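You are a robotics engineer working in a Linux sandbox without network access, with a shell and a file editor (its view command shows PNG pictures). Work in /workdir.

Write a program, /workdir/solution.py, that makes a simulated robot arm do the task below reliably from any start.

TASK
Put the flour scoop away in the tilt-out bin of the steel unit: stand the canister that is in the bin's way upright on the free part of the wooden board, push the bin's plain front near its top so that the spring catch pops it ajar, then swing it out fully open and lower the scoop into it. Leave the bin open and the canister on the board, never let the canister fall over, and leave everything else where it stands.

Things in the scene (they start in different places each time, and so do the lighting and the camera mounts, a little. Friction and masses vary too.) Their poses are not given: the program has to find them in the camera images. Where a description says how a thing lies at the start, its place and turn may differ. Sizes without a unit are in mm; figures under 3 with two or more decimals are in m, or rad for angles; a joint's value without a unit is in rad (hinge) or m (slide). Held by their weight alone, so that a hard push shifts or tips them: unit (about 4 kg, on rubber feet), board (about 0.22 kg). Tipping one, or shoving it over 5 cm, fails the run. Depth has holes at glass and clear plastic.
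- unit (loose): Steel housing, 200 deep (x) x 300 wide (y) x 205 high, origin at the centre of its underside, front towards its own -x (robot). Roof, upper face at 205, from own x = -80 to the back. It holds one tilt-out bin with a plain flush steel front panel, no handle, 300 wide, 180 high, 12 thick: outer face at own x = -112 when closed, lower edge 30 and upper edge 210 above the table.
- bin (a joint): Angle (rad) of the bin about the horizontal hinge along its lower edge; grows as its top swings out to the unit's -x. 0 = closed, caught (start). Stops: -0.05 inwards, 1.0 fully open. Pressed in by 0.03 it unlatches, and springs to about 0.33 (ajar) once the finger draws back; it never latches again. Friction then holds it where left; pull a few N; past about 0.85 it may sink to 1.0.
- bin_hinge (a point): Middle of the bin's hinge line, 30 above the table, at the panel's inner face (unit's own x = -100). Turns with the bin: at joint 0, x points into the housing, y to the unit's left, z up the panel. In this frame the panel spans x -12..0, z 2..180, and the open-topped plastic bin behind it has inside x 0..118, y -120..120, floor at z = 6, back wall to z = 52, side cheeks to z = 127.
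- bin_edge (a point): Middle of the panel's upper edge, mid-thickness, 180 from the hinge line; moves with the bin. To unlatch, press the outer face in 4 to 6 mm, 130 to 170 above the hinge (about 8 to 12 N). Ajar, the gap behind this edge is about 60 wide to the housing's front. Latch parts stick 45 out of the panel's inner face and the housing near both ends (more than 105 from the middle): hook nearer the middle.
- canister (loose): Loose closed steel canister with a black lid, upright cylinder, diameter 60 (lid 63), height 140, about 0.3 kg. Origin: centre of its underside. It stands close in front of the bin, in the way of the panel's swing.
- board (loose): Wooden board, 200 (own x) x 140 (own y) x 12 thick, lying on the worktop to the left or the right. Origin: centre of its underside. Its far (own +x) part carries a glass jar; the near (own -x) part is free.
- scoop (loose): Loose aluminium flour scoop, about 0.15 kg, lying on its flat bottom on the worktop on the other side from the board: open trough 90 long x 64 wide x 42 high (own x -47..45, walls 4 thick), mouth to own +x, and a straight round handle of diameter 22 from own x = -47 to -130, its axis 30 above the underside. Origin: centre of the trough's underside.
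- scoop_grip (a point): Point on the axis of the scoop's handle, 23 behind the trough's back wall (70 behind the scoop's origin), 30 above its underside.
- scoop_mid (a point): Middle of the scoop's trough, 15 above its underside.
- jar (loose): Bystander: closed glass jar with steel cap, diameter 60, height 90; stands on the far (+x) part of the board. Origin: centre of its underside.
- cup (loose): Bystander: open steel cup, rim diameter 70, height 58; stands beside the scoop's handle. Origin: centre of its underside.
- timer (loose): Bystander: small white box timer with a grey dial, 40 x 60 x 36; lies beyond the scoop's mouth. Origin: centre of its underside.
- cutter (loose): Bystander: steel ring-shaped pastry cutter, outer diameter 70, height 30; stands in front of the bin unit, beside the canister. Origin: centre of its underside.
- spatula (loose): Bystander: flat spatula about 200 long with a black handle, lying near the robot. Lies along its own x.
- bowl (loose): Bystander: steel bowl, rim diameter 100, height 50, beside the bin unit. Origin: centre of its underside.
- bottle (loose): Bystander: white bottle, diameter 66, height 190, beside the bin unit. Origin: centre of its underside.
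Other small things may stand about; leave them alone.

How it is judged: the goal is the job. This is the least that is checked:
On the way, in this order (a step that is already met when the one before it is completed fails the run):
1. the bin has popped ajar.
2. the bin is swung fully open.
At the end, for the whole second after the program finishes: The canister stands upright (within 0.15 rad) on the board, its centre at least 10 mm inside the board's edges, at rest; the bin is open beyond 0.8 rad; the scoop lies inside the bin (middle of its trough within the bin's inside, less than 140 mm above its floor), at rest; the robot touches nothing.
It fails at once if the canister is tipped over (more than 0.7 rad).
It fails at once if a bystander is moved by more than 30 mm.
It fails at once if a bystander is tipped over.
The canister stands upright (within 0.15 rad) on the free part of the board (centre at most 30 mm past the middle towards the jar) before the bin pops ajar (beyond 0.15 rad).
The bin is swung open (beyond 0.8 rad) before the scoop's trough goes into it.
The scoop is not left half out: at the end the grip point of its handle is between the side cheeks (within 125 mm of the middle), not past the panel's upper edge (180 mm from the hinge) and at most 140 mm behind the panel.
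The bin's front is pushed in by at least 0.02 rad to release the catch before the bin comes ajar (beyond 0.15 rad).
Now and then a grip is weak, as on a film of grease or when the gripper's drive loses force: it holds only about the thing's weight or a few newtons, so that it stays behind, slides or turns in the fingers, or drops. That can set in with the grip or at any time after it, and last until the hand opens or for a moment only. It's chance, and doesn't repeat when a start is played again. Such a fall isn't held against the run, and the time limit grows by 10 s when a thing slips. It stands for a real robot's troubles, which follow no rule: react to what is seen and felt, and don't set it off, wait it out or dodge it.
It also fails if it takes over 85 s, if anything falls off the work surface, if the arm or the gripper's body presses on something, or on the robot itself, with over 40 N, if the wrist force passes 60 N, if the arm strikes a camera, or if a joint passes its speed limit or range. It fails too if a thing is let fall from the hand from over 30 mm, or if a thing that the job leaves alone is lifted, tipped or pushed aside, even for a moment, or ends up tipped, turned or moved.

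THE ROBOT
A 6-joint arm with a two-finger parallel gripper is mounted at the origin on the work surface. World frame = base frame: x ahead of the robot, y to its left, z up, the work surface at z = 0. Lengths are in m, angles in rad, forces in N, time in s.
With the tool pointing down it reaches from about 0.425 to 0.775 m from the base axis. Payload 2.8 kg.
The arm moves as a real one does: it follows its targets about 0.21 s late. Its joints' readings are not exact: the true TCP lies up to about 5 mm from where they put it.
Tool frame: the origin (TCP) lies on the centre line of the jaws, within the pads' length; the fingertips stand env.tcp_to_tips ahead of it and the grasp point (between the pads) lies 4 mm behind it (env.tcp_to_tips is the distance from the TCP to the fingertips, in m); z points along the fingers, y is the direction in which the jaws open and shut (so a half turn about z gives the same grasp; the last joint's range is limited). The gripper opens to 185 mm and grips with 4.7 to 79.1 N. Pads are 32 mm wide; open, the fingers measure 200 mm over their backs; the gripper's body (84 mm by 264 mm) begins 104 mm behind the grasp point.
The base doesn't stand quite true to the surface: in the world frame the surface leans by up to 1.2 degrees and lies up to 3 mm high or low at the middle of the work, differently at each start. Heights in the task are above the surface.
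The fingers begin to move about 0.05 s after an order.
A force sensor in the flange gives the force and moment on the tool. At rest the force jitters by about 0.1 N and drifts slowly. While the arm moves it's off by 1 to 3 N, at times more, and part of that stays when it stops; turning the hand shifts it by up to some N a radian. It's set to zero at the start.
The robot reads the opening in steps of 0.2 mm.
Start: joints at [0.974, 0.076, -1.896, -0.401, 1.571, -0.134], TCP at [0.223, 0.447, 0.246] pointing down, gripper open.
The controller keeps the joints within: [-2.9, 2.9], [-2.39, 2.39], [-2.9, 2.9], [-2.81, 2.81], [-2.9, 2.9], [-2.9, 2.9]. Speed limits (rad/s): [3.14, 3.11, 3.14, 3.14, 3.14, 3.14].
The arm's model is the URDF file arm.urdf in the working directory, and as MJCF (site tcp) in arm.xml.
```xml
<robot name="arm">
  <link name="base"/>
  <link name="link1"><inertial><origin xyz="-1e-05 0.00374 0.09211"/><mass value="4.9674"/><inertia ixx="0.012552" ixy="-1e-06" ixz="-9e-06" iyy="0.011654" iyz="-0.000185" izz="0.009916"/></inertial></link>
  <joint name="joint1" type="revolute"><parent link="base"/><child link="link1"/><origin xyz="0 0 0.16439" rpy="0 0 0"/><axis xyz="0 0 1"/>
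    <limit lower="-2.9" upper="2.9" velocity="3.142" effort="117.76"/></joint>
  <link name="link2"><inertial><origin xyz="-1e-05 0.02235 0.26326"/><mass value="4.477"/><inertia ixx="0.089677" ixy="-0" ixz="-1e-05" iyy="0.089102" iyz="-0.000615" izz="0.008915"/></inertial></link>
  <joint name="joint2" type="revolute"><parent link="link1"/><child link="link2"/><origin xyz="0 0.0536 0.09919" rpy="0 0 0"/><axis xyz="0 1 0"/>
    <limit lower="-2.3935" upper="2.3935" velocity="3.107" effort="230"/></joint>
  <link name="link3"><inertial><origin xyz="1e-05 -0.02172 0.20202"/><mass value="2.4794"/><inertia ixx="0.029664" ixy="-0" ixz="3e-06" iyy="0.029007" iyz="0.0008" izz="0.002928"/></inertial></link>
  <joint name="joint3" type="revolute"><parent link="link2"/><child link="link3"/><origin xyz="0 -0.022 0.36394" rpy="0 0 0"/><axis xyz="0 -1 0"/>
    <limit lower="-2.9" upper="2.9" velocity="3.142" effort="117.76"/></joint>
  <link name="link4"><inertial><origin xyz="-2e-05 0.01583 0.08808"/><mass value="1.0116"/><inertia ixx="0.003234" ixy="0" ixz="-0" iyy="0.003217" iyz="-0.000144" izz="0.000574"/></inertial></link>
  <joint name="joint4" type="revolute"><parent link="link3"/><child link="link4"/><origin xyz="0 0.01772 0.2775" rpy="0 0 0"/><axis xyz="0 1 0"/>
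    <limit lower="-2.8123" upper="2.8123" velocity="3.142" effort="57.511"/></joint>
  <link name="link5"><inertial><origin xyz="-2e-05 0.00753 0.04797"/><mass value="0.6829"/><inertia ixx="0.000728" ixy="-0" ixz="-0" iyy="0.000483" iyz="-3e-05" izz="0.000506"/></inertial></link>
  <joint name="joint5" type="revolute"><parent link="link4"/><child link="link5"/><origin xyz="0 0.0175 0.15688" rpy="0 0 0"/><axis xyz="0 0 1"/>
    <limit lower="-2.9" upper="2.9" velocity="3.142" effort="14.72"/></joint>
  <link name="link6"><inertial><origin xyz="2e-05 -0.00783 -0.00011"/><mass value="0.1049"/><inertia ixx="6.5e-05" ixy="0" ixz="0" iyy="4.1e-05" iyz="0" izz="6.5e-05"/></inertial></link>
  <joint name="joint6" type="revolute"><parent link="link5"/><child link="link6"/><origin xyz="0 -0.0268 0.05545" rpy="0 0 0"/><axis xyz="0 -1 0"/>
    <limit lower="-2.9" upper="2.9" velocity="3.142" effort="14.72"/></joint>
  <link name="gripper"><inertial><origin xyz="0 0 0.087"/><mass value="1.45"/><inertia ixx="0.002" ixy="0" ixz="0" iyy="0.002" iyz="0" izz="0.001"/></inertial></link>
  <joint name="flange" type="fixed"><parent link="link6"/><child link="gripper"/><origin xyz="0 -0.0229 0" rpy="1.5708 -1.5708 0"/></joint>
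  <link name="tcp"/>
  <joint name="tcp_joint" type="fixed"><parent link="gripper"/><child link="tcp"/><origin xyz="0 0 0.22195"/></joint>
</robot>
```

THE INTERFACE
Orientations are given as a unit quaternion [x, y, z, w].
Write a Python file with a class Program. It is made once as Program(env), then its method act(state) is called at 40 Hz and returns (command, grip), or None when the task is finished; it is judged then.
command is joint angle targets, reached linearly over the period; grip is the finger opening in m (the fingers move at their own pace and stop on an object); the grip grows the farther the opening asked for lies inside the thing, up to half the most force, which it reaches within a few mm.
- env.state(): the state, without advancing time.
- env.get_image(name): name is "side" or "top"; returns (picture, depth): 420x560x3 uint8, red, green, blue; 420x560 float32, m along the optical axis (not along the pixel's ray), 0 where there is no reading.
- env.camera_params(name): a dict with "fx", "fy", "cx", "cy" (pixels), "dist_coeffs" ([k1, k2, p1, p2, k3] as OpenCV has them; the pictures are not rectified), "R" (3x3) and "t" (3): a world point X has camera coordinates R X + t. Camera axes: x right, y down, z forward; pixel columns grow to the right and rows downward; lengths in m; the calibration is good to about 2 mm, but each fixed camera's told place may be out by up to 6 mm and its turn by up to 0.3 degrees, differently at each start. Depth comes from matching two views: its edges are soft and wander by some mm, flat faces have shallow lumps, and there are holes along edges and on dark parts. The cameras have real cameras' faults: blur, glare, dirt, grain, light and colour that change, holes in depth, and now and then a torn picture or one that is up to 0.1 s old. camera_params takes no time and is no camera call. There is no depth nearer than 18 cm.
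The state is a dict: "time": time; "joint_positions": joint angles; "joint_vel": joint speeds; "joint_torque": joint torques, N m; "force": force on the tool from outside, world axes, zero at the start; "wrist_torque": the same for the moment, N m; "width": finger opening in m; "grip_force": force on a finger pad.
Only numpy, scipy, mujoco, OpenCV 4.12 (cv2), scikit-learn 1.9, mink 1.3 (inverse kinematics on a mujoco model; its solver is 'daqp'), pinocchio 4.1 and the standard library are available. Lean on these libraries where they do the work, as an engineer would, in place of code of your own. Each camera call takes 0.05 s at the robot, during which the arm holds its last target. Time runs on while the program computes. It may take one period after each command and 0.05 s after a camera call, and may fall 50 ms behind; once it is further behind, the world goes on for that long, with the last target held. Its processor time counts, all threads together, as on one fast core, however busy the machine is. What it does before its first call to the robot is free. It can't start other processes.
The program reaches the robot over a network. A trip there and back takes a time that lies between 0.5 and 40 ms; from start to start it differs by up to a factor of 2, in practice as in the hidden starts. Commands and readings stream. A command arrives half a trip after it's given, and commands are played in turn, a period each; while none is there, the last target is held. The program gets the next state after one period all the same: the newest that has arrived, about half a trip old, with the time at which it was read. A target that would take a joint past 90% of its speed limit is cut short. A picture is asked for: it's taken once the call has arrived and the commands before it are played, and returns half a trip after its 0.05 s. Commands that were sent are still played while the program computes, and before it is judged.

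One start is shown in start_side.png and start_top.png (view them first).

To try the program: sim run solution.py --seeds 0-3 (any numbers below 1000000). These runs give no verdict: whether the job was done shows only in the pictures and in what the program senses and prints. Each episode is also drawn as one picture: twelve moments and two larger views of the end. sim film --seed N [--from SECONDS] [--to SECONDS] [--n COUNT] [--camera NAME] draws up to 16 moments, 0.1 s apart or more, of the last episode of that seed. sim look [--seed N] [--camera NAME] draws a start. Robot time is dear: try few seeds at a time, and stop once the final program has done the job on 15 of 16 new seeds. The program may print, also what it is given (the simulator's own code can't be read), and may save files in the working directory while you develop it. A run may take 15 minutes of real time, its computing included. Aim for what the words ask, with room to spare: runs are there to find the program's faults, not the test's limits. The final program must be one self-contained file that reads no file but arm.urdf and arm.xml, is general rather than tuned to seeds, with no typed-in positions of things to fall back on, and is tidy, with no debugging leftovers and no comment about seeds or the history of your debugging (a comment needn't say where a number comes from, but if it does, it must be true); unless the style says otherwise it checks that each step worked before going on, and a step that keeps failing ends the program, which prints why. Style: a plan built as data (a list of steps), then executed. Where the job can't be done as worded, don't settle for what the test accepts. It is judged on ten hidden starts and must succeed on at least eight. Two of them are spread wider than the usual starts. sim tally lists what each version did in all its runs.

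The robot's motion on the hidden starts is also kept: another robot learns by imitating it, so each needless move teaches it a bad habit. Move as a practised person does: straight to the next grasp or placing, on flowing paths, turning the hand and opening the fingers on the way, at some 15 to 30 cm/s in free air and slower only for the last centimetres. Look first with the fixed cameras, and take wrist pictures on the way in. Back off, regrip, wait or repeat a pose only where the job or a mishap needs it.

View /workdir/start_side.png

View /workdir/start_top.png

```bash
cd /workdir; ls -la; cat arm.xml; cat arm.urdf | tail -30; sim --help; nproc; which python python3; python3 -c "import matplotlib; print(matplotlib.__version__)"
```

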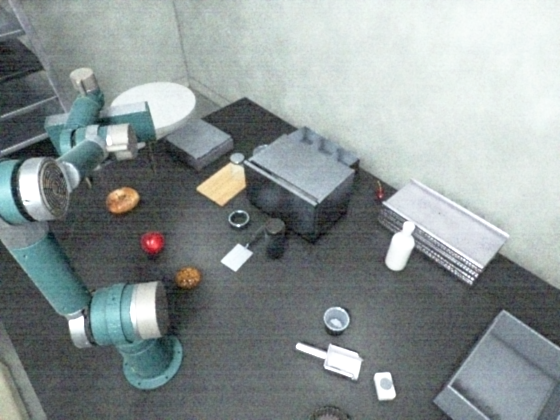

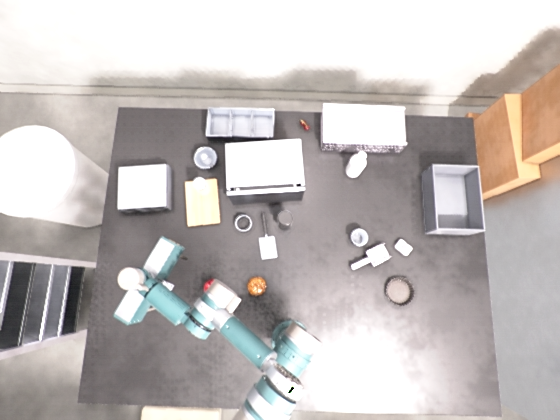

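```text
total 612
drwxr-xr-x  3 agent agent   4096 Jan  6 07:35 .
drwxr-xr-x 23 root  root    4096 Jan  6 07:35 ..
-rw-r--r--  1 agent agent   3038 Jan  1  1970 arm.urdf
-rw-r--r--  1 agent agent   2077 Jan  1  1970 arm.xml
drwxr-xr-x  2 agent agent   4096 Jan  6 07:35 pics
-rw-r--r--  1 agent agent 370055 Jan  1  1970 start_side.png
-rw-r--r--  1 agent agent 232231 Jan  1  1970 start_top.png
<mujoco model="arm">
  <compiler angle="radian" eulerseq="XYZ"/>
  <worldbody>
    <body name="link1" pos="0 0 0.16439" euler="0 0 0">
      <joint name="joint1" axis="0 0 1" range="-2.9 2.9" armature="2.72"/>
      <inertial pos="-1e-05 0.00374 0.09211" mass="4.9674" fullinertia="0.012552 0.011654 0.009916 -1e-06 -9e-06 -0.000185"/>
      <body name="link2" pos="0 0.0536 0.09919" euler="0 0 0">
        <joint name="joint2" axis="0 1 0" range="-2.3935 2.3935" armature="7.1"/>
        <inertial pos="-1e-05 0.02235 0.26326" mass="4.477" fullinertia="0.089677 0.089102 0.008915 -0 -1e-05 -0.000615"/>
        <body name="link3" pos="0 -0.022 0.36394" euler="0 0 0">
          <joint name="joint3" axis="0 -1 0" range="-2.9 2.9" armature="2.46"/>
          <inertial pos="1e-05 -0.02172 0.20202" mass="2.4794" fullinertia="0.029664 0.029007 0.002928 -0 3e-06 0.0008"/>
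          <body name="link4" pos="0 0.01772 0.2775" euler="0 0 0">
            <joint name="joint4" axis="0 1 0" range="-2.8123 2.8123" armature="0.282"/>
            <inertial pos="-2e-05 0.01583 0.08808" mass="1.0116" fullinertia="0.003234 0.003217 0.000574 0 -0 -0.000144"/>
            <body name="link5" pos="0 0.0175 0.15688" euler="0 0 0">
              <joint name="joint5" axis="0 0 1" range="-2.9 2.9" armature="0.105"/>
              <inertial pos="-2e-05 0.00753 0.04797" mass="0.6829" fullinertia="0.000728 0.000483 0.000506 -0 -0 -3e-05"/>
              <body name="link6" pos="0 -0.0268 0.05545" euler="0 0 0">
                <joint name="joint6" axis="0 -1 0" range="-2.9 2.9" armature="0.0966"/>
                <inertial pos="2e-05 -0.00783 -0.00011" mass="0.1049" fullinertia="6.5e-05 4.1e-05 6.5e-05 0 0 0"/>
                <body name="gripper" pos="0 -0.0229 0" euler="1.5708 -1.5708 0">
                  <inertial pos="0 0 0.087" mass="1.45" diaginertia="0.002 0.002 0.001"/>
                  <site name="tcp" pos="0 0 0.22195"/>
                </body>
              </body>
            </body>
          </body>
        </body>
      </body>
    </body>
  </worldbody>
</mujoco><robot name="arm">
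  <link name="base"/>
  <link name="link1"><inertial><origin xyz="-1e-05 0.00374 0.09211"/><mass value="4.9674"/><inertia ixx="0.012552" ixy="-1e-06" ixz="-9e-06" iyy="0.011654" iyz="-0.000185" izz="0.009916"/></inertial></link>
  <joint name="joint1" type="revolute"><parent link="base"/><child link="link1"/><origin xyz="0 0 0.16439" rpy="0 0 0"/><axis xyz="0 0 1"/>
    <limit lower="-2.9" upper="2.9" velocity="3.142" effort="117.76"/></joint>
  <link name="link2"><inertial><origin xyz="-1e-05 0.02235 0.26326"/><mass value="4.477"/><inertia ixx="0.089677" ixy="-0" ixz="-1e-05" iyy="0.089102" iyz="-0.000615" izz="0.008915"/></inertial></link>
  <joint name="joint2" type="revolute"><parent link="link1"/><child link="link2"/><origin xyz="0 0.0536 0.09919" rpy="0 0 0"/><axis xyz="0 1 0"/>
    <limit lower="-2.3935" upper="2.3935" velocity="3.107" effort="230"/></joint>
  <link name="link3"><inertial><origin xyz="1e-05 -0.02172 0.20202"/><mass value="2.4794"/><inertia ixx="0.029664" ixy="-0" ixz="3e-06" iyy="0.029007" iyz="0.0008" izz="0.002928"/></inertial></link>
  <joint name="joint3" type="revolute"><parent link="link2"/><child link="link3"/><origin xyz="0 -0.022 0.36394" rpy="0 0 0"/><axis xyz="0 -1 0"/>
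    <limit lower="-2.9" upper="2.9" velocity="3.142" effort="117.76"/></joint>
  <link name="link4"><inertial><origin xyz="-2e-05 0.01583 0.08808"/><mass value="1.0116"/><inertia ixx="0.003234" ixy="0" ixz="-0" iyy="0.003217" iyz="-0.000144" izz="0.000574"/></inertial></link>
  <joint name="joint4" type="revolute"><parent link="link3"/><child link="link4"/><origin xyz="0 0.01772 0.2775" rpy="0 0 0"/><axis xyz="0 1 0"/>
    <limit lower="-2.8123" upper="2.8123" velocity="3.142" effort="57.511"/></joint>
  <link name="link5"><inertial><origin xyz="-2e-05 0.00753 0.04797"/><mass value="0.6829"/><inertia ixx="0.000728" ixy="-0" ixz="-0" iyy="0.000483" iyz="-3e-05" izz="0.000506"/></inertial></link>
  <joint name="joint5" type="revolute"><parent link="link4"/><child link="link5"/><origin xyz="0 0.0175 0.15688" rpy="0 0 0"/><axis xyz="0 0 1"/>
    <limit lower="-2.9" upper="2.9" velocity="3.142" effort="14.72"/></joint>
  <link name="link6"><inertial><origin xyz="2e-05 -0.00783 -0.00011"/><mass value="0.1049"/><inertia ixx="6.5e-05" ixy="0" ixz="0" iyy="4.1e-05" iyz="0" izz="6.5e-05"/></inertial></link>
  <joint name="joint6" type="revolute"><parent link="link5"/><child link="link6"/><origin xyz="0 -0.0268 0.05545" rpy="0 0 0"/><axis xyz="0 -1 0"/>
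    <limit lower="-2.9" upper="2.9" velocity="3.142" effort="14.72"/></joint>
  <link name="gripper"><inertial><origin xyz="0 0 0.087"/><mass value="1.45"/><inertia ixx="0.002" ixy="0" ixz="0" iyy="0.002" iyz="0" izz="0.001"/></inertial></link>
  <joint name="flange" type="fixed"><parent link="link6"/><child link="gripper"/><origin xyz="0 -0.0229 0" rpy="1.5708 -1.5708 0"/></joint>
  <link name="tcp"/>
  <joint name="tcp_joint" type="fixed"><parent link="gripper"/><child link="tcp"/><origin xyz="0 0 0.22195"/></joint>
</robot>usage: sim [-h] {run,look,film,tally} ...

positional arguments:
  {run,look,film,tally}

options:
  -h, --help            show this help message and exit
4
/bin/python
/bin/python3
Traceback (most recent call last):
  File "<string>", line 1, in <module>
    import matplotlib; print(matplotlib.__version__)
    ^^^^^^^^^^^^^^^^^
ModuleNotFoundError: No module named 'matplotlib'
```

```bash
cd /workdir; sim run --help; sim look --help; sim film --help; sim tally; ls pics; python3 -c "import cv2,mujoco,mink,scipy,sklearn;print(cv2.__version__,mujoco.__version__,scipy.__version__)"; python3 --version
```

```text
usage: sim run [-h] [--seeds SEEDS] [--film] program

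positional arguments:
  program

options:
  -h, --help     show this help message and exit
  --seeds SEEDS
  --film
usage: sim look [-h] [--seed SEED] [--camera CAMERA]

options:
  -h, --help       show this help message and exit
  --seed SEED
  --camera CAMERA
usage: sim film [-h] [--seed SEED] [--from START] [--to STOP] [--n N]
                [--camera CAMERA]

options:
  -h, --help       show this help message and exit
  --seed SEED
  --from START
  --to STOP
  --n N
  --camera CAMERA
no runs yet
4.12.0 3.10.0 1.16.1
Python 3.13.15
```

```bash
cd /workdir; mkdir -p data dev; cat > dev/grab.py <<'E'
import numpy as np, pickle, os, time
class Program:
    def __init__(s, env):
        s.env=env
        d={'st':env.state(),'tips':env.tcp_to_tips}
        for c in ('top','side'):
            d[c+'_p']=env.camera_params(c); d[c]=[]
        for i in range(5):
            for c in ('top','side'):
                d[c].append(env.get_image(c))
        print(env.state(), env.tcp_to_tips, [a for a in dir(env) if a[0]!='_'])
        n=len([f for f in os.listdir('data') if f.startswith('g')])
        pickle.dump(d,open('data/g%d_%d.pkl'%(n,time.time_ns()%100000),'wb'))
        print(n,d['top_p'],d['side_p'])
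    def act(s,st): return None
E
time sim run dev/grab.py --seeds 0-11; ls data pics
```

```text
seed 0: ran (1.89 s)
  peaks (forces smoothed over 0.04 s; joint_speed as a share of its limit): {'wrist_N': 0.02, 'joint_speed': 0.0}
  printed:
    {'time': 0.5917, 'joint_positions': array([ 0.97399856,  0.07676353, -1.8964508 , -0.40047251,  1.57079923,
           -0.13400138]), 'joint_vel': array([ 9.06861275e-05, -4.33455892e-04,  6.98981319e-05, -6.42478434e-04,
           -3.28070834e-05, -7.21481628e-04]), 'joint_torque': array([-9.12854908e-02, -2.07034419e+01,  1.80200445e+01, -5.39493577e+00,
            2.30925831e-02,  8.87070967e-03]), 'force': array([-0.16224831,  0.21374979, -0.12732005]), 'wrist_torque': array([-0.0038948 , -0.00904121, -0.00464063]), 'grip_force': 0.0, 'width': 0.184535} 0.008 ['MotionError', 'camera_params', 'get_image', 'state', 'tcp_to_tips']
    0 {'fx': 342.6325, 'fy': 342.23875, 'cx': 279.8675, 'cy': 208.63375, 'dist_coeffs': array([-0.05389,  0.05909, -0.00084,  0.00067, -0.01916]), 'R': array([[ 0.01988803, -0.99977537, -0.00732584],
           [-0.97536525, -0.0177913 , -0.21987748],
           [ 0.21969775,  0.01151829, -0.97549999]]), 't': array([0.04396506, 0.54396401, 1.41431449])} {'fx': 383.55333333333334, 'fy': 383.55333333333334, 'cx': 279.5, 'cy': 209.5, 'dist_coeffs': array([-0.05,  0.06,  0.  ,  0.  ,  0.  ]), 'R': array([[ 0.71826245, -0.69552178, -0.01866838],
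           [-0.52767409, -0.52704629, -0.66616984],
           [ 0.45349654,  0.4883356 , -0.74556638]]), 't': array([-0.33946455,  0.3988929 ,  1.08024856])}
seed 1: ran (1.88 s)
  peaks (forces smoothed over 0.04 s; joint_speed as a share of its limit): {'wrist_N': 0.03, 'joint_speed': 0.0}
  printed:
    {'time': 0.5833, 'joint_positions': array([ 0.97401588,  0.07675146, -1.89646059, -0.40047665,  1.5708181 ,
           -0.13399977]), 'joint_vel': array([ 0.00040487,  0.00014002,  0.00061782,  0.00055946,  0.00098937,
           -0.00023483]), 'joint_torque': array([-3.32736012e-01, -2.02400427e+01,  1.81550374e+01, -5.40396482e+00,
           -8.46170658e-03,  1.34936966e-02]), 'force': array([-0.07609718, -0.00085246, -0.07486   ]), 'wrist_torque': array([0.00606133, 0.0108949 , 0.00320328]), 'grip_force': 0.0, 'width': 0.184535} 0.008 ['MotionError', 'camera_params', 'get_image', 'state', 'tcp_to_tips']
    3 {'fx': 342.6325, 'fy': 342.23875, 'cx': 279.8675, 'cy': 208.63375, 'dist_coeffs': array([-0.05389,  0.05909, -0.00084,  0.00067, -0.01916]), 'R': array([[-0.08946075, -0.99598944,  0.0013437 ],
           [-0.97368833,  0.08717358, -0.21055119],
           [ 0.20958963, -0.02014441, -0.97758191]]), 't': array([0.09571309, 0.54168083, 1.40111114])} {'fx': 383.55333333333334, 'fy': 383.55333333333334, 'cx': 279.5, 'cy': 209.5, 'dist_coeffs': array([-0.05,  0.06,  0.  ,  0.  ,  0.  ]), 'R': array([[ 0.74544403, -0.66635735, -0.01676535],
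           [-0.51403886, -0.55867157, -0.65088411],
           [ 0.42435508,  0.49381572, -0.75899196]]), 't': array([-0.34244543,  0.39479619,  1.08394577])}
seed 2: ran (1.89 s)
  peaks (forces smoothed over 0.04 s; joint_speed as a share of its limit): {'wrist_N': 0.02, 'joint_speed': 0.0}
  printed:
    {'time': 0.5917, 'joint_positions': array([ 0.97400131,  0.0767483 , -1.8964494 , -0.40046699,  1.57080461,
           -0.13399534]), 'joint_vel': array([-2.24947836e-04,  1.68594234e-05, -2.25241053e-04,  4.18216021e-04,
           -5.23091440e-04,  2.02582833e-04]), 'joint_torque': array([-4.07677971e-02, -2.08035305e+01,  1.79876643e+01, -5.36485560e+00,
           -1.26433190e-02,  1.87425118e-03]), 'force': array([ 0.07879783, -0.19384685, -0.09979299]), 'wrist_torque': array([-0.00299984, -0.00424567,  0.01293196]), 'grip_force': 0.0, 'width': 0.184535} 0.008 ['MotionError', 'camera_params', 'get_image', 'state', 'tcp_to_tips']
    1 {'fx': 342.6325, 'fy': 342.23875, 'cx': 279.8675, 'cy': 208.63375, 'dist_coeffs': array([-0.05389,  0.05909, -0.00084,  0.00067, -0.01916]), 'R': array([[ 0.11233934, -0.99357477, -0.01374985],
           [-0.96781148, -0.10626922, -0.22813985],
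           [ 0.22521281,  0.03893635, -0.97353128]]), 't': array([0.02204868, 0.54354934, 1.39056147])} {'fx': 383.55333333333334, 'fy': 383.55333333333334, 'cx': 279.5, 'cy': 209.5, 'dist_coeffs': array([-0.05,  0.06,  0.  ,  0.  ,  0.  ]), 'R': array([[ 0.7449733 , -0.66701361,  0.01037449],
           [-0.4821095 , -0.54907638, -0.68270459],
           [ 0.46106964,  0.50359505, -0.73062084]]), 't': array([-0.34803371,  0.40552301,  1.06928645])}
seed 3: ran (1.95 s)
  peaks (forces smoothed over 0.04 s; joint_speed as a share of its limit): {'wrist_N': 0.05, 'joint_speed': 0.0}
  printed:
    {'time': 0.6417, 'joint_positions': array([ 0.97398563,  0.07674763, -1.89645258, -0.40047067,  1.57079167,
           -0.13400083]), 'joint_vel': array([ 0.00070521, -0.00097092,  0.00049563,  0.00055405, -0.000376  ,
           -0.00052556]), 'joint_torque': array([ 3.46686754e-01, -3.18214523e+01,  1.79634609e+01, -5.37669894e+00,
            3.30979109e-02,  2.29450042e-03]), 'force': array([ 0.00630675,  0.00286615, -0.15745442]), 'wrist_torque': array([-1.66808387e-03,  7.32619356e-05, -8.14080905e-03]), 'grip_force': 0.0, 'width': 0.184535} 0.008 ['MotionError', 'camera_params', 'get_image', 'state', 'tcp_to_tips']
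    2 {'fx': 342.6325, 'fy': 342.23875, 'cx': 279.8675, 'cy': 208.63375, 'dist_coeffs': array([-0.05389,  0.05909, -0.00084,  0.00067, -0.01916]), 'R': array([[ 0.01478224, -0.99986492, -0.00718529],
           [-0.9784242 , -0.01298346, -0.20619777],
           [ 0.20607663,  0.01007832, -0.97848395]]), 't': array([0.04148395, 0.52063091, 1.42769098])} {'fx': 383.55333333333334, 'fy': 383.55333333333334, 'cx': 279.5, 'cy': 209.5, 'dist_coeffs': array([-0.05,  0.06,  0.  ,  0.  ,  0.  ]), 'R': array([[ 0.75941279, -0.65020707,  0.0228686 ],
           [-0.47067937, -0.5733199 , -0.67064538],
           [ 0.4491694 ,  0.4985329 , -0.74142552]]), 't': array([-0.34313718,  0.37412059,  1.05999292])}
seed 4: ran (1.94 s)
  peaks (forces smoothed over 0.04 s; joint_speed as a share of its limit): {'wrist_N': 0.02, 'joint_speed': 0.0}
  printed:
    {'time': 0.6333, 'joint_positions': array([ 0.97401792,  0.0767492 , -1.89645694, -0.40048055,  1.57079738,
           -0.13400336]), 'joint_vel': array([3.18966469e-04, 5.17757738e-05, 6.68660369e-05, 7.87062900e-04,
           3.41013499e-04, 1.60303806e-04]), 'joint_torque': array([-2.17506063e-01, -2.02288192e+01,  1.81524769e+01, -5.43075288e+00,
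            4.43647861e-03, -7.23825193e-03]), 'force': array([-0.00108525, -0.07275399,  0.24324112]), 'wrist_torque': array([-0.0024601 ,  0.00047878,  0.0041318 ]), 'grip_force': 0.0, 'width': 0.184535} 0.008 ['MotionError', 'camera_params', 'get_image', 'state', 'tcp_to_tips']
    5 {'fx': 342.6325, 'fy': 342.23875, 'cx': 279.8675, 'cy': 208.63375, 'dist_coeffs': array([-0.05389,  0.05909, -0.00084,  0.00067, -0.01916]), 'R': array([[-0.02924294, -0.99956887, -0.00263317],
           [-0.97742403,  0.02914635, -0.20926721],
           [ 0.20925373, -0.00354587, -0.97785495]]), 't': array([0.06217487, 0.56079589, 1.42298766])} {'fx': 383.55333333333334, 'fy': 383.55333333333334, 'cx': 279.5, 'cy': 209.5, 'dist_coeffs': array([-0.05,  0.06,  0.  ,  0.  ,  0.  ]), 'R': array([[ 0.69984518, -0.71402249, -0.01971312],
           [-0.54859721, -0.5196207 , -0.65500797],
           [ 0.45744707,  0.46921873, -0.75536478]]), 't': array([-0.33515009,  0.41222349,  1.07351473])}
seed 5: ran (1.94 s)
  peaks (forces smoothed over 0.04 s; joint_speed as a share of its limit): {'wrist_N': 0.02, 'joint_speed': 0.0}
  printed:
    {'time': 0.6333, 'joint_positions': array([ 0.97400861,  0.07676305, -1.89646073, -0.40047197,  1.57080067,
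           -0.13400365]), 'joint_vel': array([-1.49797569e-04,  2.43620774e-04,  1.07870301e-03, -2.88300313e-04,
            4.87525257e-05, -1.03191242e-03]), 'joint_torque': array([-1.48188616e-01, -3.17347075e+01,  1.79658893e+01, -5.37459873e+00,
           -1.12742602e-02, -4.88271309e-03]), 'force': array([-0.04083599,  0.05910563, -0.09318071]), 'wrist_torque': array([-0.00385684, -0.00203229,  0.00868091]), 'grip_force': 0.0, 'width': 0.184535} 0.008 ['MotionError', 'camera_params', 'get_image', 'state', 'tcp_to_tips']
    4 {'fx': 342.6325, 'fy': 342.23875, 'cx': 279.8675, 'cy': 208.63375, 'dist_coeffs': array([-0.05389,  0.05909, -0.00084,  0.00067, -0.01916]), 'R': array([[-0.03030818, -0.99938483, -0.01764567],
           [-0.97662518,  0.03336721, -0.21234378],
           [ 0.21280194,  0.01079746, -0.97703569]]), 't': array([0.06116591, 0.53656013, 1.42698638])} {'fx': 383.55333333333334, 'fy': 383.55333333333334, 'cx': 279.5, 'cy': 209.5, 'dist_coeffs': array([-0.05,  0.06,  0.  ,  0.  ,  0.  ]), 'R': array([[ 0.74492164, -0.66676358, -0.02276133],
           [-0.50529373, -0.54158993, -0.67183227],
           [ 0.43562598,  0.51196356, -0.74035351]]), 't': array([-0.32931836,  0.40026788,  1.09427346])}
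seed 6: ran (1.88 s)
  peaks (forces smoothed over 0.04 s; joint_speed as a share of its limit): {'wrist_N': 0.02, 'joint_speed': 0.0}
  printed:
    {'time': 0.5833, 'joint_positions': array([ 0.97401423,  0.07674309, -1.89645789, -0.40047519,  1.57080205,
           -0.13399595]), 'joint_vel': array([-3.24144664e-04,  9.00453829e-04, -5.42275443e-04, -1.11434411e-04,
            8.24861445e-05, -5.27621480e-04]), 'joint_torque': array([-3.27236609e-01, -2.03563840e+01,  1.81394386e+01, -5.41347575e+00,
           -1.94386934e-02, -1.84762919e-03]), 'force': array([-0.02782861,  0.2661855 ,  0.1344974 ]), 'wrist_torque': array([-0.0049029 ,  0.00030711,  0.00144132]), 'grip_force': 0.0, 'width': 0.184535} 0.008 ['MotionError', 'camera_params', 'get_image', 'state', 'tcp_to_tips']
    7 {'fx': 342.6325, 'fy': 342.23875, 'cx': 279.8675, 'cy': 208.63375, 'dist_coeffs': array([-0.05389,  0.05909, -0.00084,  0.00067, -0.01916]), 'R': array([[-0.01071562, -0.99993697,  0.00335188],
           [-0.97459351,  0.00969393, -0.22377112],
           [ 0.22372452, -0.00566457, -0.97463596]]), 't': array([0.05104845, 0.56008812, 1.39394755])} {'fx': 383.55333333333334, 'fy': 383.55333333333334, 'cx': 279.5, 'cy': 209.5, 'dist_coeffs': array([-0.05,  0.06,  0.  ,  0.  ,  0.  ]), 'R': array([[ 0.73041594, -0.68291624, -0.01086129],
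           [-0.51723858, -0.54268957, -0.66177963],
           [ 0.44604575,  0.48899227, -0.74961974]]), 't': array([-0.33045541,  0.41081718,  1.06084161])}
seed 7: ran (1.92 s)
  peaks (forces smoothed over 0.04 s; joint_speed as a share of its limit): {'wrist_N': 0.02, 'joint_speed': 0.0}
  printed:
    {'time': 0.625, 'joint_positions': array([ 0.97400095,  0.07675668, -1.8964578 , -0.40046835,  1.5707976 ,
           -0.13400401]), 'joint_vel': array([ 2.24990780e-04,  1.17157465e-03, -3.27536444e-04, -8.72150700e-05,
            2.43388107e-04, -2.43933735e-04]), 'joint_torque': array([ 6.67140226e-02, -3.19021314e+01,  1.79508931e+01, -5.37309959e+00,
            9.48819752e-03,  9.34815929e-03]), 'force': array([-0.02324231,  0.02809137,  0.28238331]), 'wrist_torque': array([-0.00023206, -0.00318653,  0.00514355]), 'grip_force': 0.0, 'width': 0.184535} 0.008 ['MotionError', 'camera_params', 'get_image', 'state', 'tcp_to_tips']
    6 {'fx': 342.6325, 'fy': 342.23875, 'cx': 279.8675, 'cy': 208.63375, 'dist_coeffs': array([-0.05389,  0.05909, -0.00084,  0.00067, -0.01916]), 'R': array([[ 0.09023173, -0.99589008, -0.0078223 ],
           [-0.96519834, -0.08550971, -0.24714418],
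           [ 0.24545956,  0.02985031, -0.96894714]]), 't': array([0.02424276, 0.55181152, 1.3920045 ])} {'fx': 383.55333333333334, 'fy': 383.55333333333334, 'cx': 279.5, 'cy': 209.5, 'dist_coeffs': array([-0.05,  0.06,  0.  ,  0.  ,  0.  ]), 'R': array([[ 0.72637939, -0.68686849, -0.0241796 ],
           [-0.51691142, -0.5227832 , -0.67786452],
           [ 0.45296309,  0.50488553, -0.73478911]]), 't': array([-0.32378992,  0.38811803,  1.07960592])}
seed 8: ran (1.91 s)
  peaks (forces smoothed over 0.04 s; joint_speed as a share of its limit): {'wrist_N': 0.03, 'joint_speed': 0.0}
  printed:
    {'time': 0.6083, 'joint_positions': array([ 0.97400637,  0.0767489 , -1.8964495 , -0.40047912,  1.5708009 ,
           -0.13400455]), 'joint_vel': array([ 5.29363715e-04, -1.02630272e-05, -1.35615970e-04, -7.25035213e-04,
           -5.35524650e-04, -1.32595708e-03]), 'joint_torque': array([-1.36916647e-01, -2.03530051e+01,  1.81163413e+01, -5.41068539e+00,
           -4.95354303e-03,  1.13653692e-02]), 'force': array([ 0.01837281,  0.00979865, -0.19496563]), 'wrist_torque': array([-0.00093208, -0.00364777,  0.00217468]), 'grip_force': 0.0, 'width': 0.184535} 0.008 ['MotionError', 'camera_params', 'get_image', 'state', 'tcp_to_tips']
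    9 {'fx': 342.6325, 'fy': 342.23875, 'cx': 279.8675, 'cy': 208.63375, 'dist_coeffs': array([-0.05389,  0.05909, -0.00084,  0.00067, -0.01916]), 'R': array([[-0.00624861, -0.99994656,  0.00823577],
           [-0.97745849,  0.00436956, -0.21108245],
           [ 0.21103519, -0.00936909, -0.97743356]]), 't': array([0.059686  , 0.54266692, 1.43335654])} {'fx': 383.55333333333334, 'fy': 383.55333333333334, 'cx': 279.5, 'cy': 209.5, 'dist_coeffs': array([-0.05,  0.06,  0.  ,  0.  ,  0.  ]), 'R': array([[ 0.73825992, -0.67441939,  0.011436  ],
           [-0.50433095, -0.56317067, -0.65459079],
           [ 0.44790914,  0.47749061, -0.7558969 ]]), 't': array([-0.36152001,  0.40322821,  1.0581905 ])}
seed 9: ran (1.93 s)
  peaks (forces smoothed over 0.04 s; joint_speed as a share of its limit): {'wrist_N': 0.02, 'joint_speed': 0.0}
  printed:
    {'time': 0.625, 'joint_positions': array([ 0.97400481,  0.07673945, -1.89647188, -0.40047256,  1.5707992 ,
           -0.13400193]), 'joint_vel': array([ 7.85582526e-04, -5.23794691e-04, -1.54325345e-03,  4.95284734e-04,
            3.05310240e-05, -1.57274384e-05]), 'joint_torque': array([-2.35048819e-01, -3.07517387e+01,  1.81817253e+01, -5.41693648e+00,
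            7.83899985e-03, -1.38725298e-02]), 'force': array([-0.28797283,  0.04528455, -0.04092822]), 'wrist_torque': array([ 0.00826145,  0.00657826, -0.00796512]), 'grip_force': 0.0, 'width': 0.184535} 0.008 ['MotionError', 'camera_params', 'get_image', 'state', 'tcp_to_tips']
    8 {'fx': 342.6325, 'fy': 342.23875, 'cx': 279.8675, 'cy': 208.63375, 'dist_coeffs': array([-0.05389,  0.05909, -0.00084,  0.00067, -0.01916]), 'R': array([[ 0.08722083, -0.9961224 ,  0.01151959],
           [-0.97383884, -0.087694  , -0.209637  ],
           [ 0.20983431,  0.00706649, -0.97771142]]), 't': array([0.02007287, 0.56550922, 1.41203091])} {'fx': 383.55333333333334, 'fy': 383.55333333333334, 'cx': 279.5, 'cy': 209.5, 'dist_coeffs': array([-0.05,  0.06,  0.  ,  0.  ,  0.  ]), 'R': array([[ 0.72481806, -0.6889028 , -0.00719086],
           [-0.52293433, -0.54334175, -0.65674914],
           [ 0.44852923,  0.47978399, -0.75407484]]), 't': array([-0.32435692,  0.41391333,  1.07205528])}
seed 10: ran (1.93 s)
  peaks (forces smoothed over 0.04 s; joint_speed as a share of its limit): {'wrist_N': 0.03, 'joint_speed': 0.0}
  printed:
    {'time': 0.625, 'joint_positions': array([ 0.9740176 ,  0.07674785, -1.89646272, -0.40048452,  1.57079991,
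           -0.13399804]), 'joint_vel': array([-3.29630301e-04, -6.54521393e-04,  4.25835402e-05, -2.47887025e-04,
            1.29902595e-04, -8.29533397e-04]), 'joint_torque': array([-3.30660113e-01, -2.04457833e+01,  1.80876193e+01, -5.39966776e+00,
           -4.16744610e-02, -9.65148845e-03]), 'force': array([0.16765168, 0.0930976 , 0.01512133]), 'wrist_torque': array([-0.00152437, -0.00139544,  0.00169221]), 'grip_force': 0.0, 'width': 0.184535} 0.008 ['MotionError', 'camera_params', 'get_image', 'state', 'tcp_to_tips']
    10 {'fx': 342.6325, 'fy': 342.23875, 'cx': 279.8675, 'cy': 208.63375, 'dist_coeffs': array([-0.05389,  0.05909, -0.00084,  0.00067, -0.01916]), 'R': array([[ 0.06466486, -0.99770939, -0.01986003],
           [-0.97524828, -0.0589671 , -0.21310482],
           [ 0.21144559,  0.03314885, -0.97682747]]), 't': array([0.05025452, 0.55162754, 1.41951303])} {'fx': 383.55333333333334, 'fy': 383.55333333333334, 'cx': 279.5, 'cy': 209.5, 'dist_coeffs': array([-0.05,  0.06,  0.  ,  0.  ,  0.  ]), 'R': array([[ 0.71966777, -0.69431675,  0.00159459],
           [-0.52571161, -0.54640384, -0.65197403],
           [ 0.45354779,  0.4683664 , -0.75823962]]), 't': array([-0.35936479,  0.40183957,  1.0597773 ])}
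seed 11: ran (1.88 s)
  peaks (forces smoothed over 0.04 s; joint_speed as a share of its limit): {'wrist_N': 0.03, 'joint_speed': 0.0}
  printed:
    {'time': 0.5833, 'joint_positions': array([ 0.97398413,  0.07674854, -1.89645785, -0.40048452,  1.57079288,
           -0.13400322]), 'joint_vel': array([ 3.80764703e-04,  1.20402202e-04,  2.34454110e-04,  5.32862239e-04,
           -4.87196296e-06,  6.31406129e-04]), 'joint_torque': array([ 2.00819039e-01, -2.04661122e+01,  1.81006286e+01, -5.39844326e+00,
            1.04783509e-02,  2.25463413e-03]), 'force': array([-0.09866109,  0.04351274, -0.12399172]), 'wrist_torque': array([0.0005383, 0.0074318, 0.0028741]), 'grip_force': 0.0, 'width': 0.184535} 0.008 ['MotionError', 'camera_params', 'get_image', 'state', 'tcp_to_tips']
    11 {'fx': 342.6325, 'fy': 342.23875, 'cx': 279.8675, 'cy': 208.63375, 'dist_coeffs': array([-0.05389,  0.05909, -0.00084,  0.00067, -0.01916]), 'R': array([[-0.0023015 , -0.99997026, -0.00736024],
           [-0.97945214,  0.00373845, -0.20164209],
           [ 0.20166361,  0.00674492, -0.97943162]]), 't': array([0.07681183, 0.51678514, 1.43272789])} {'fx': 383.55333333333334, 'fy': 383.55333333333334, 'cx': 279.5, 'cy': 209.5, 'dist_coeffs': array([-0.05,  0.06,  0.  ,  0.  ,  0.  ]), 'R': array([[ 0.72178549, -0.69210009, -0.00481356],
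           [-0.51734952, -0.53489355, -0.66801075],
           [ 0.45975556,  0.48465076, -0.74413605]]), 't': array([-0.354518  ,  0.40728784,  1.07475048])}
12 run
data:
g0_65928.pkl
g10_35429.pkl
g11_20345.pkl
g1_11485.pkl
g2_27064.pkl
g3_42281.pkl
g4_49855.pkl
g5_17217.pkl
g6_76767.pkl
g7_4088.pkl
g8_51642.pkl
g9_25828.pkl

pics:

real	0m21.847s
user	0m0.025s
sys	0m0.000s
```

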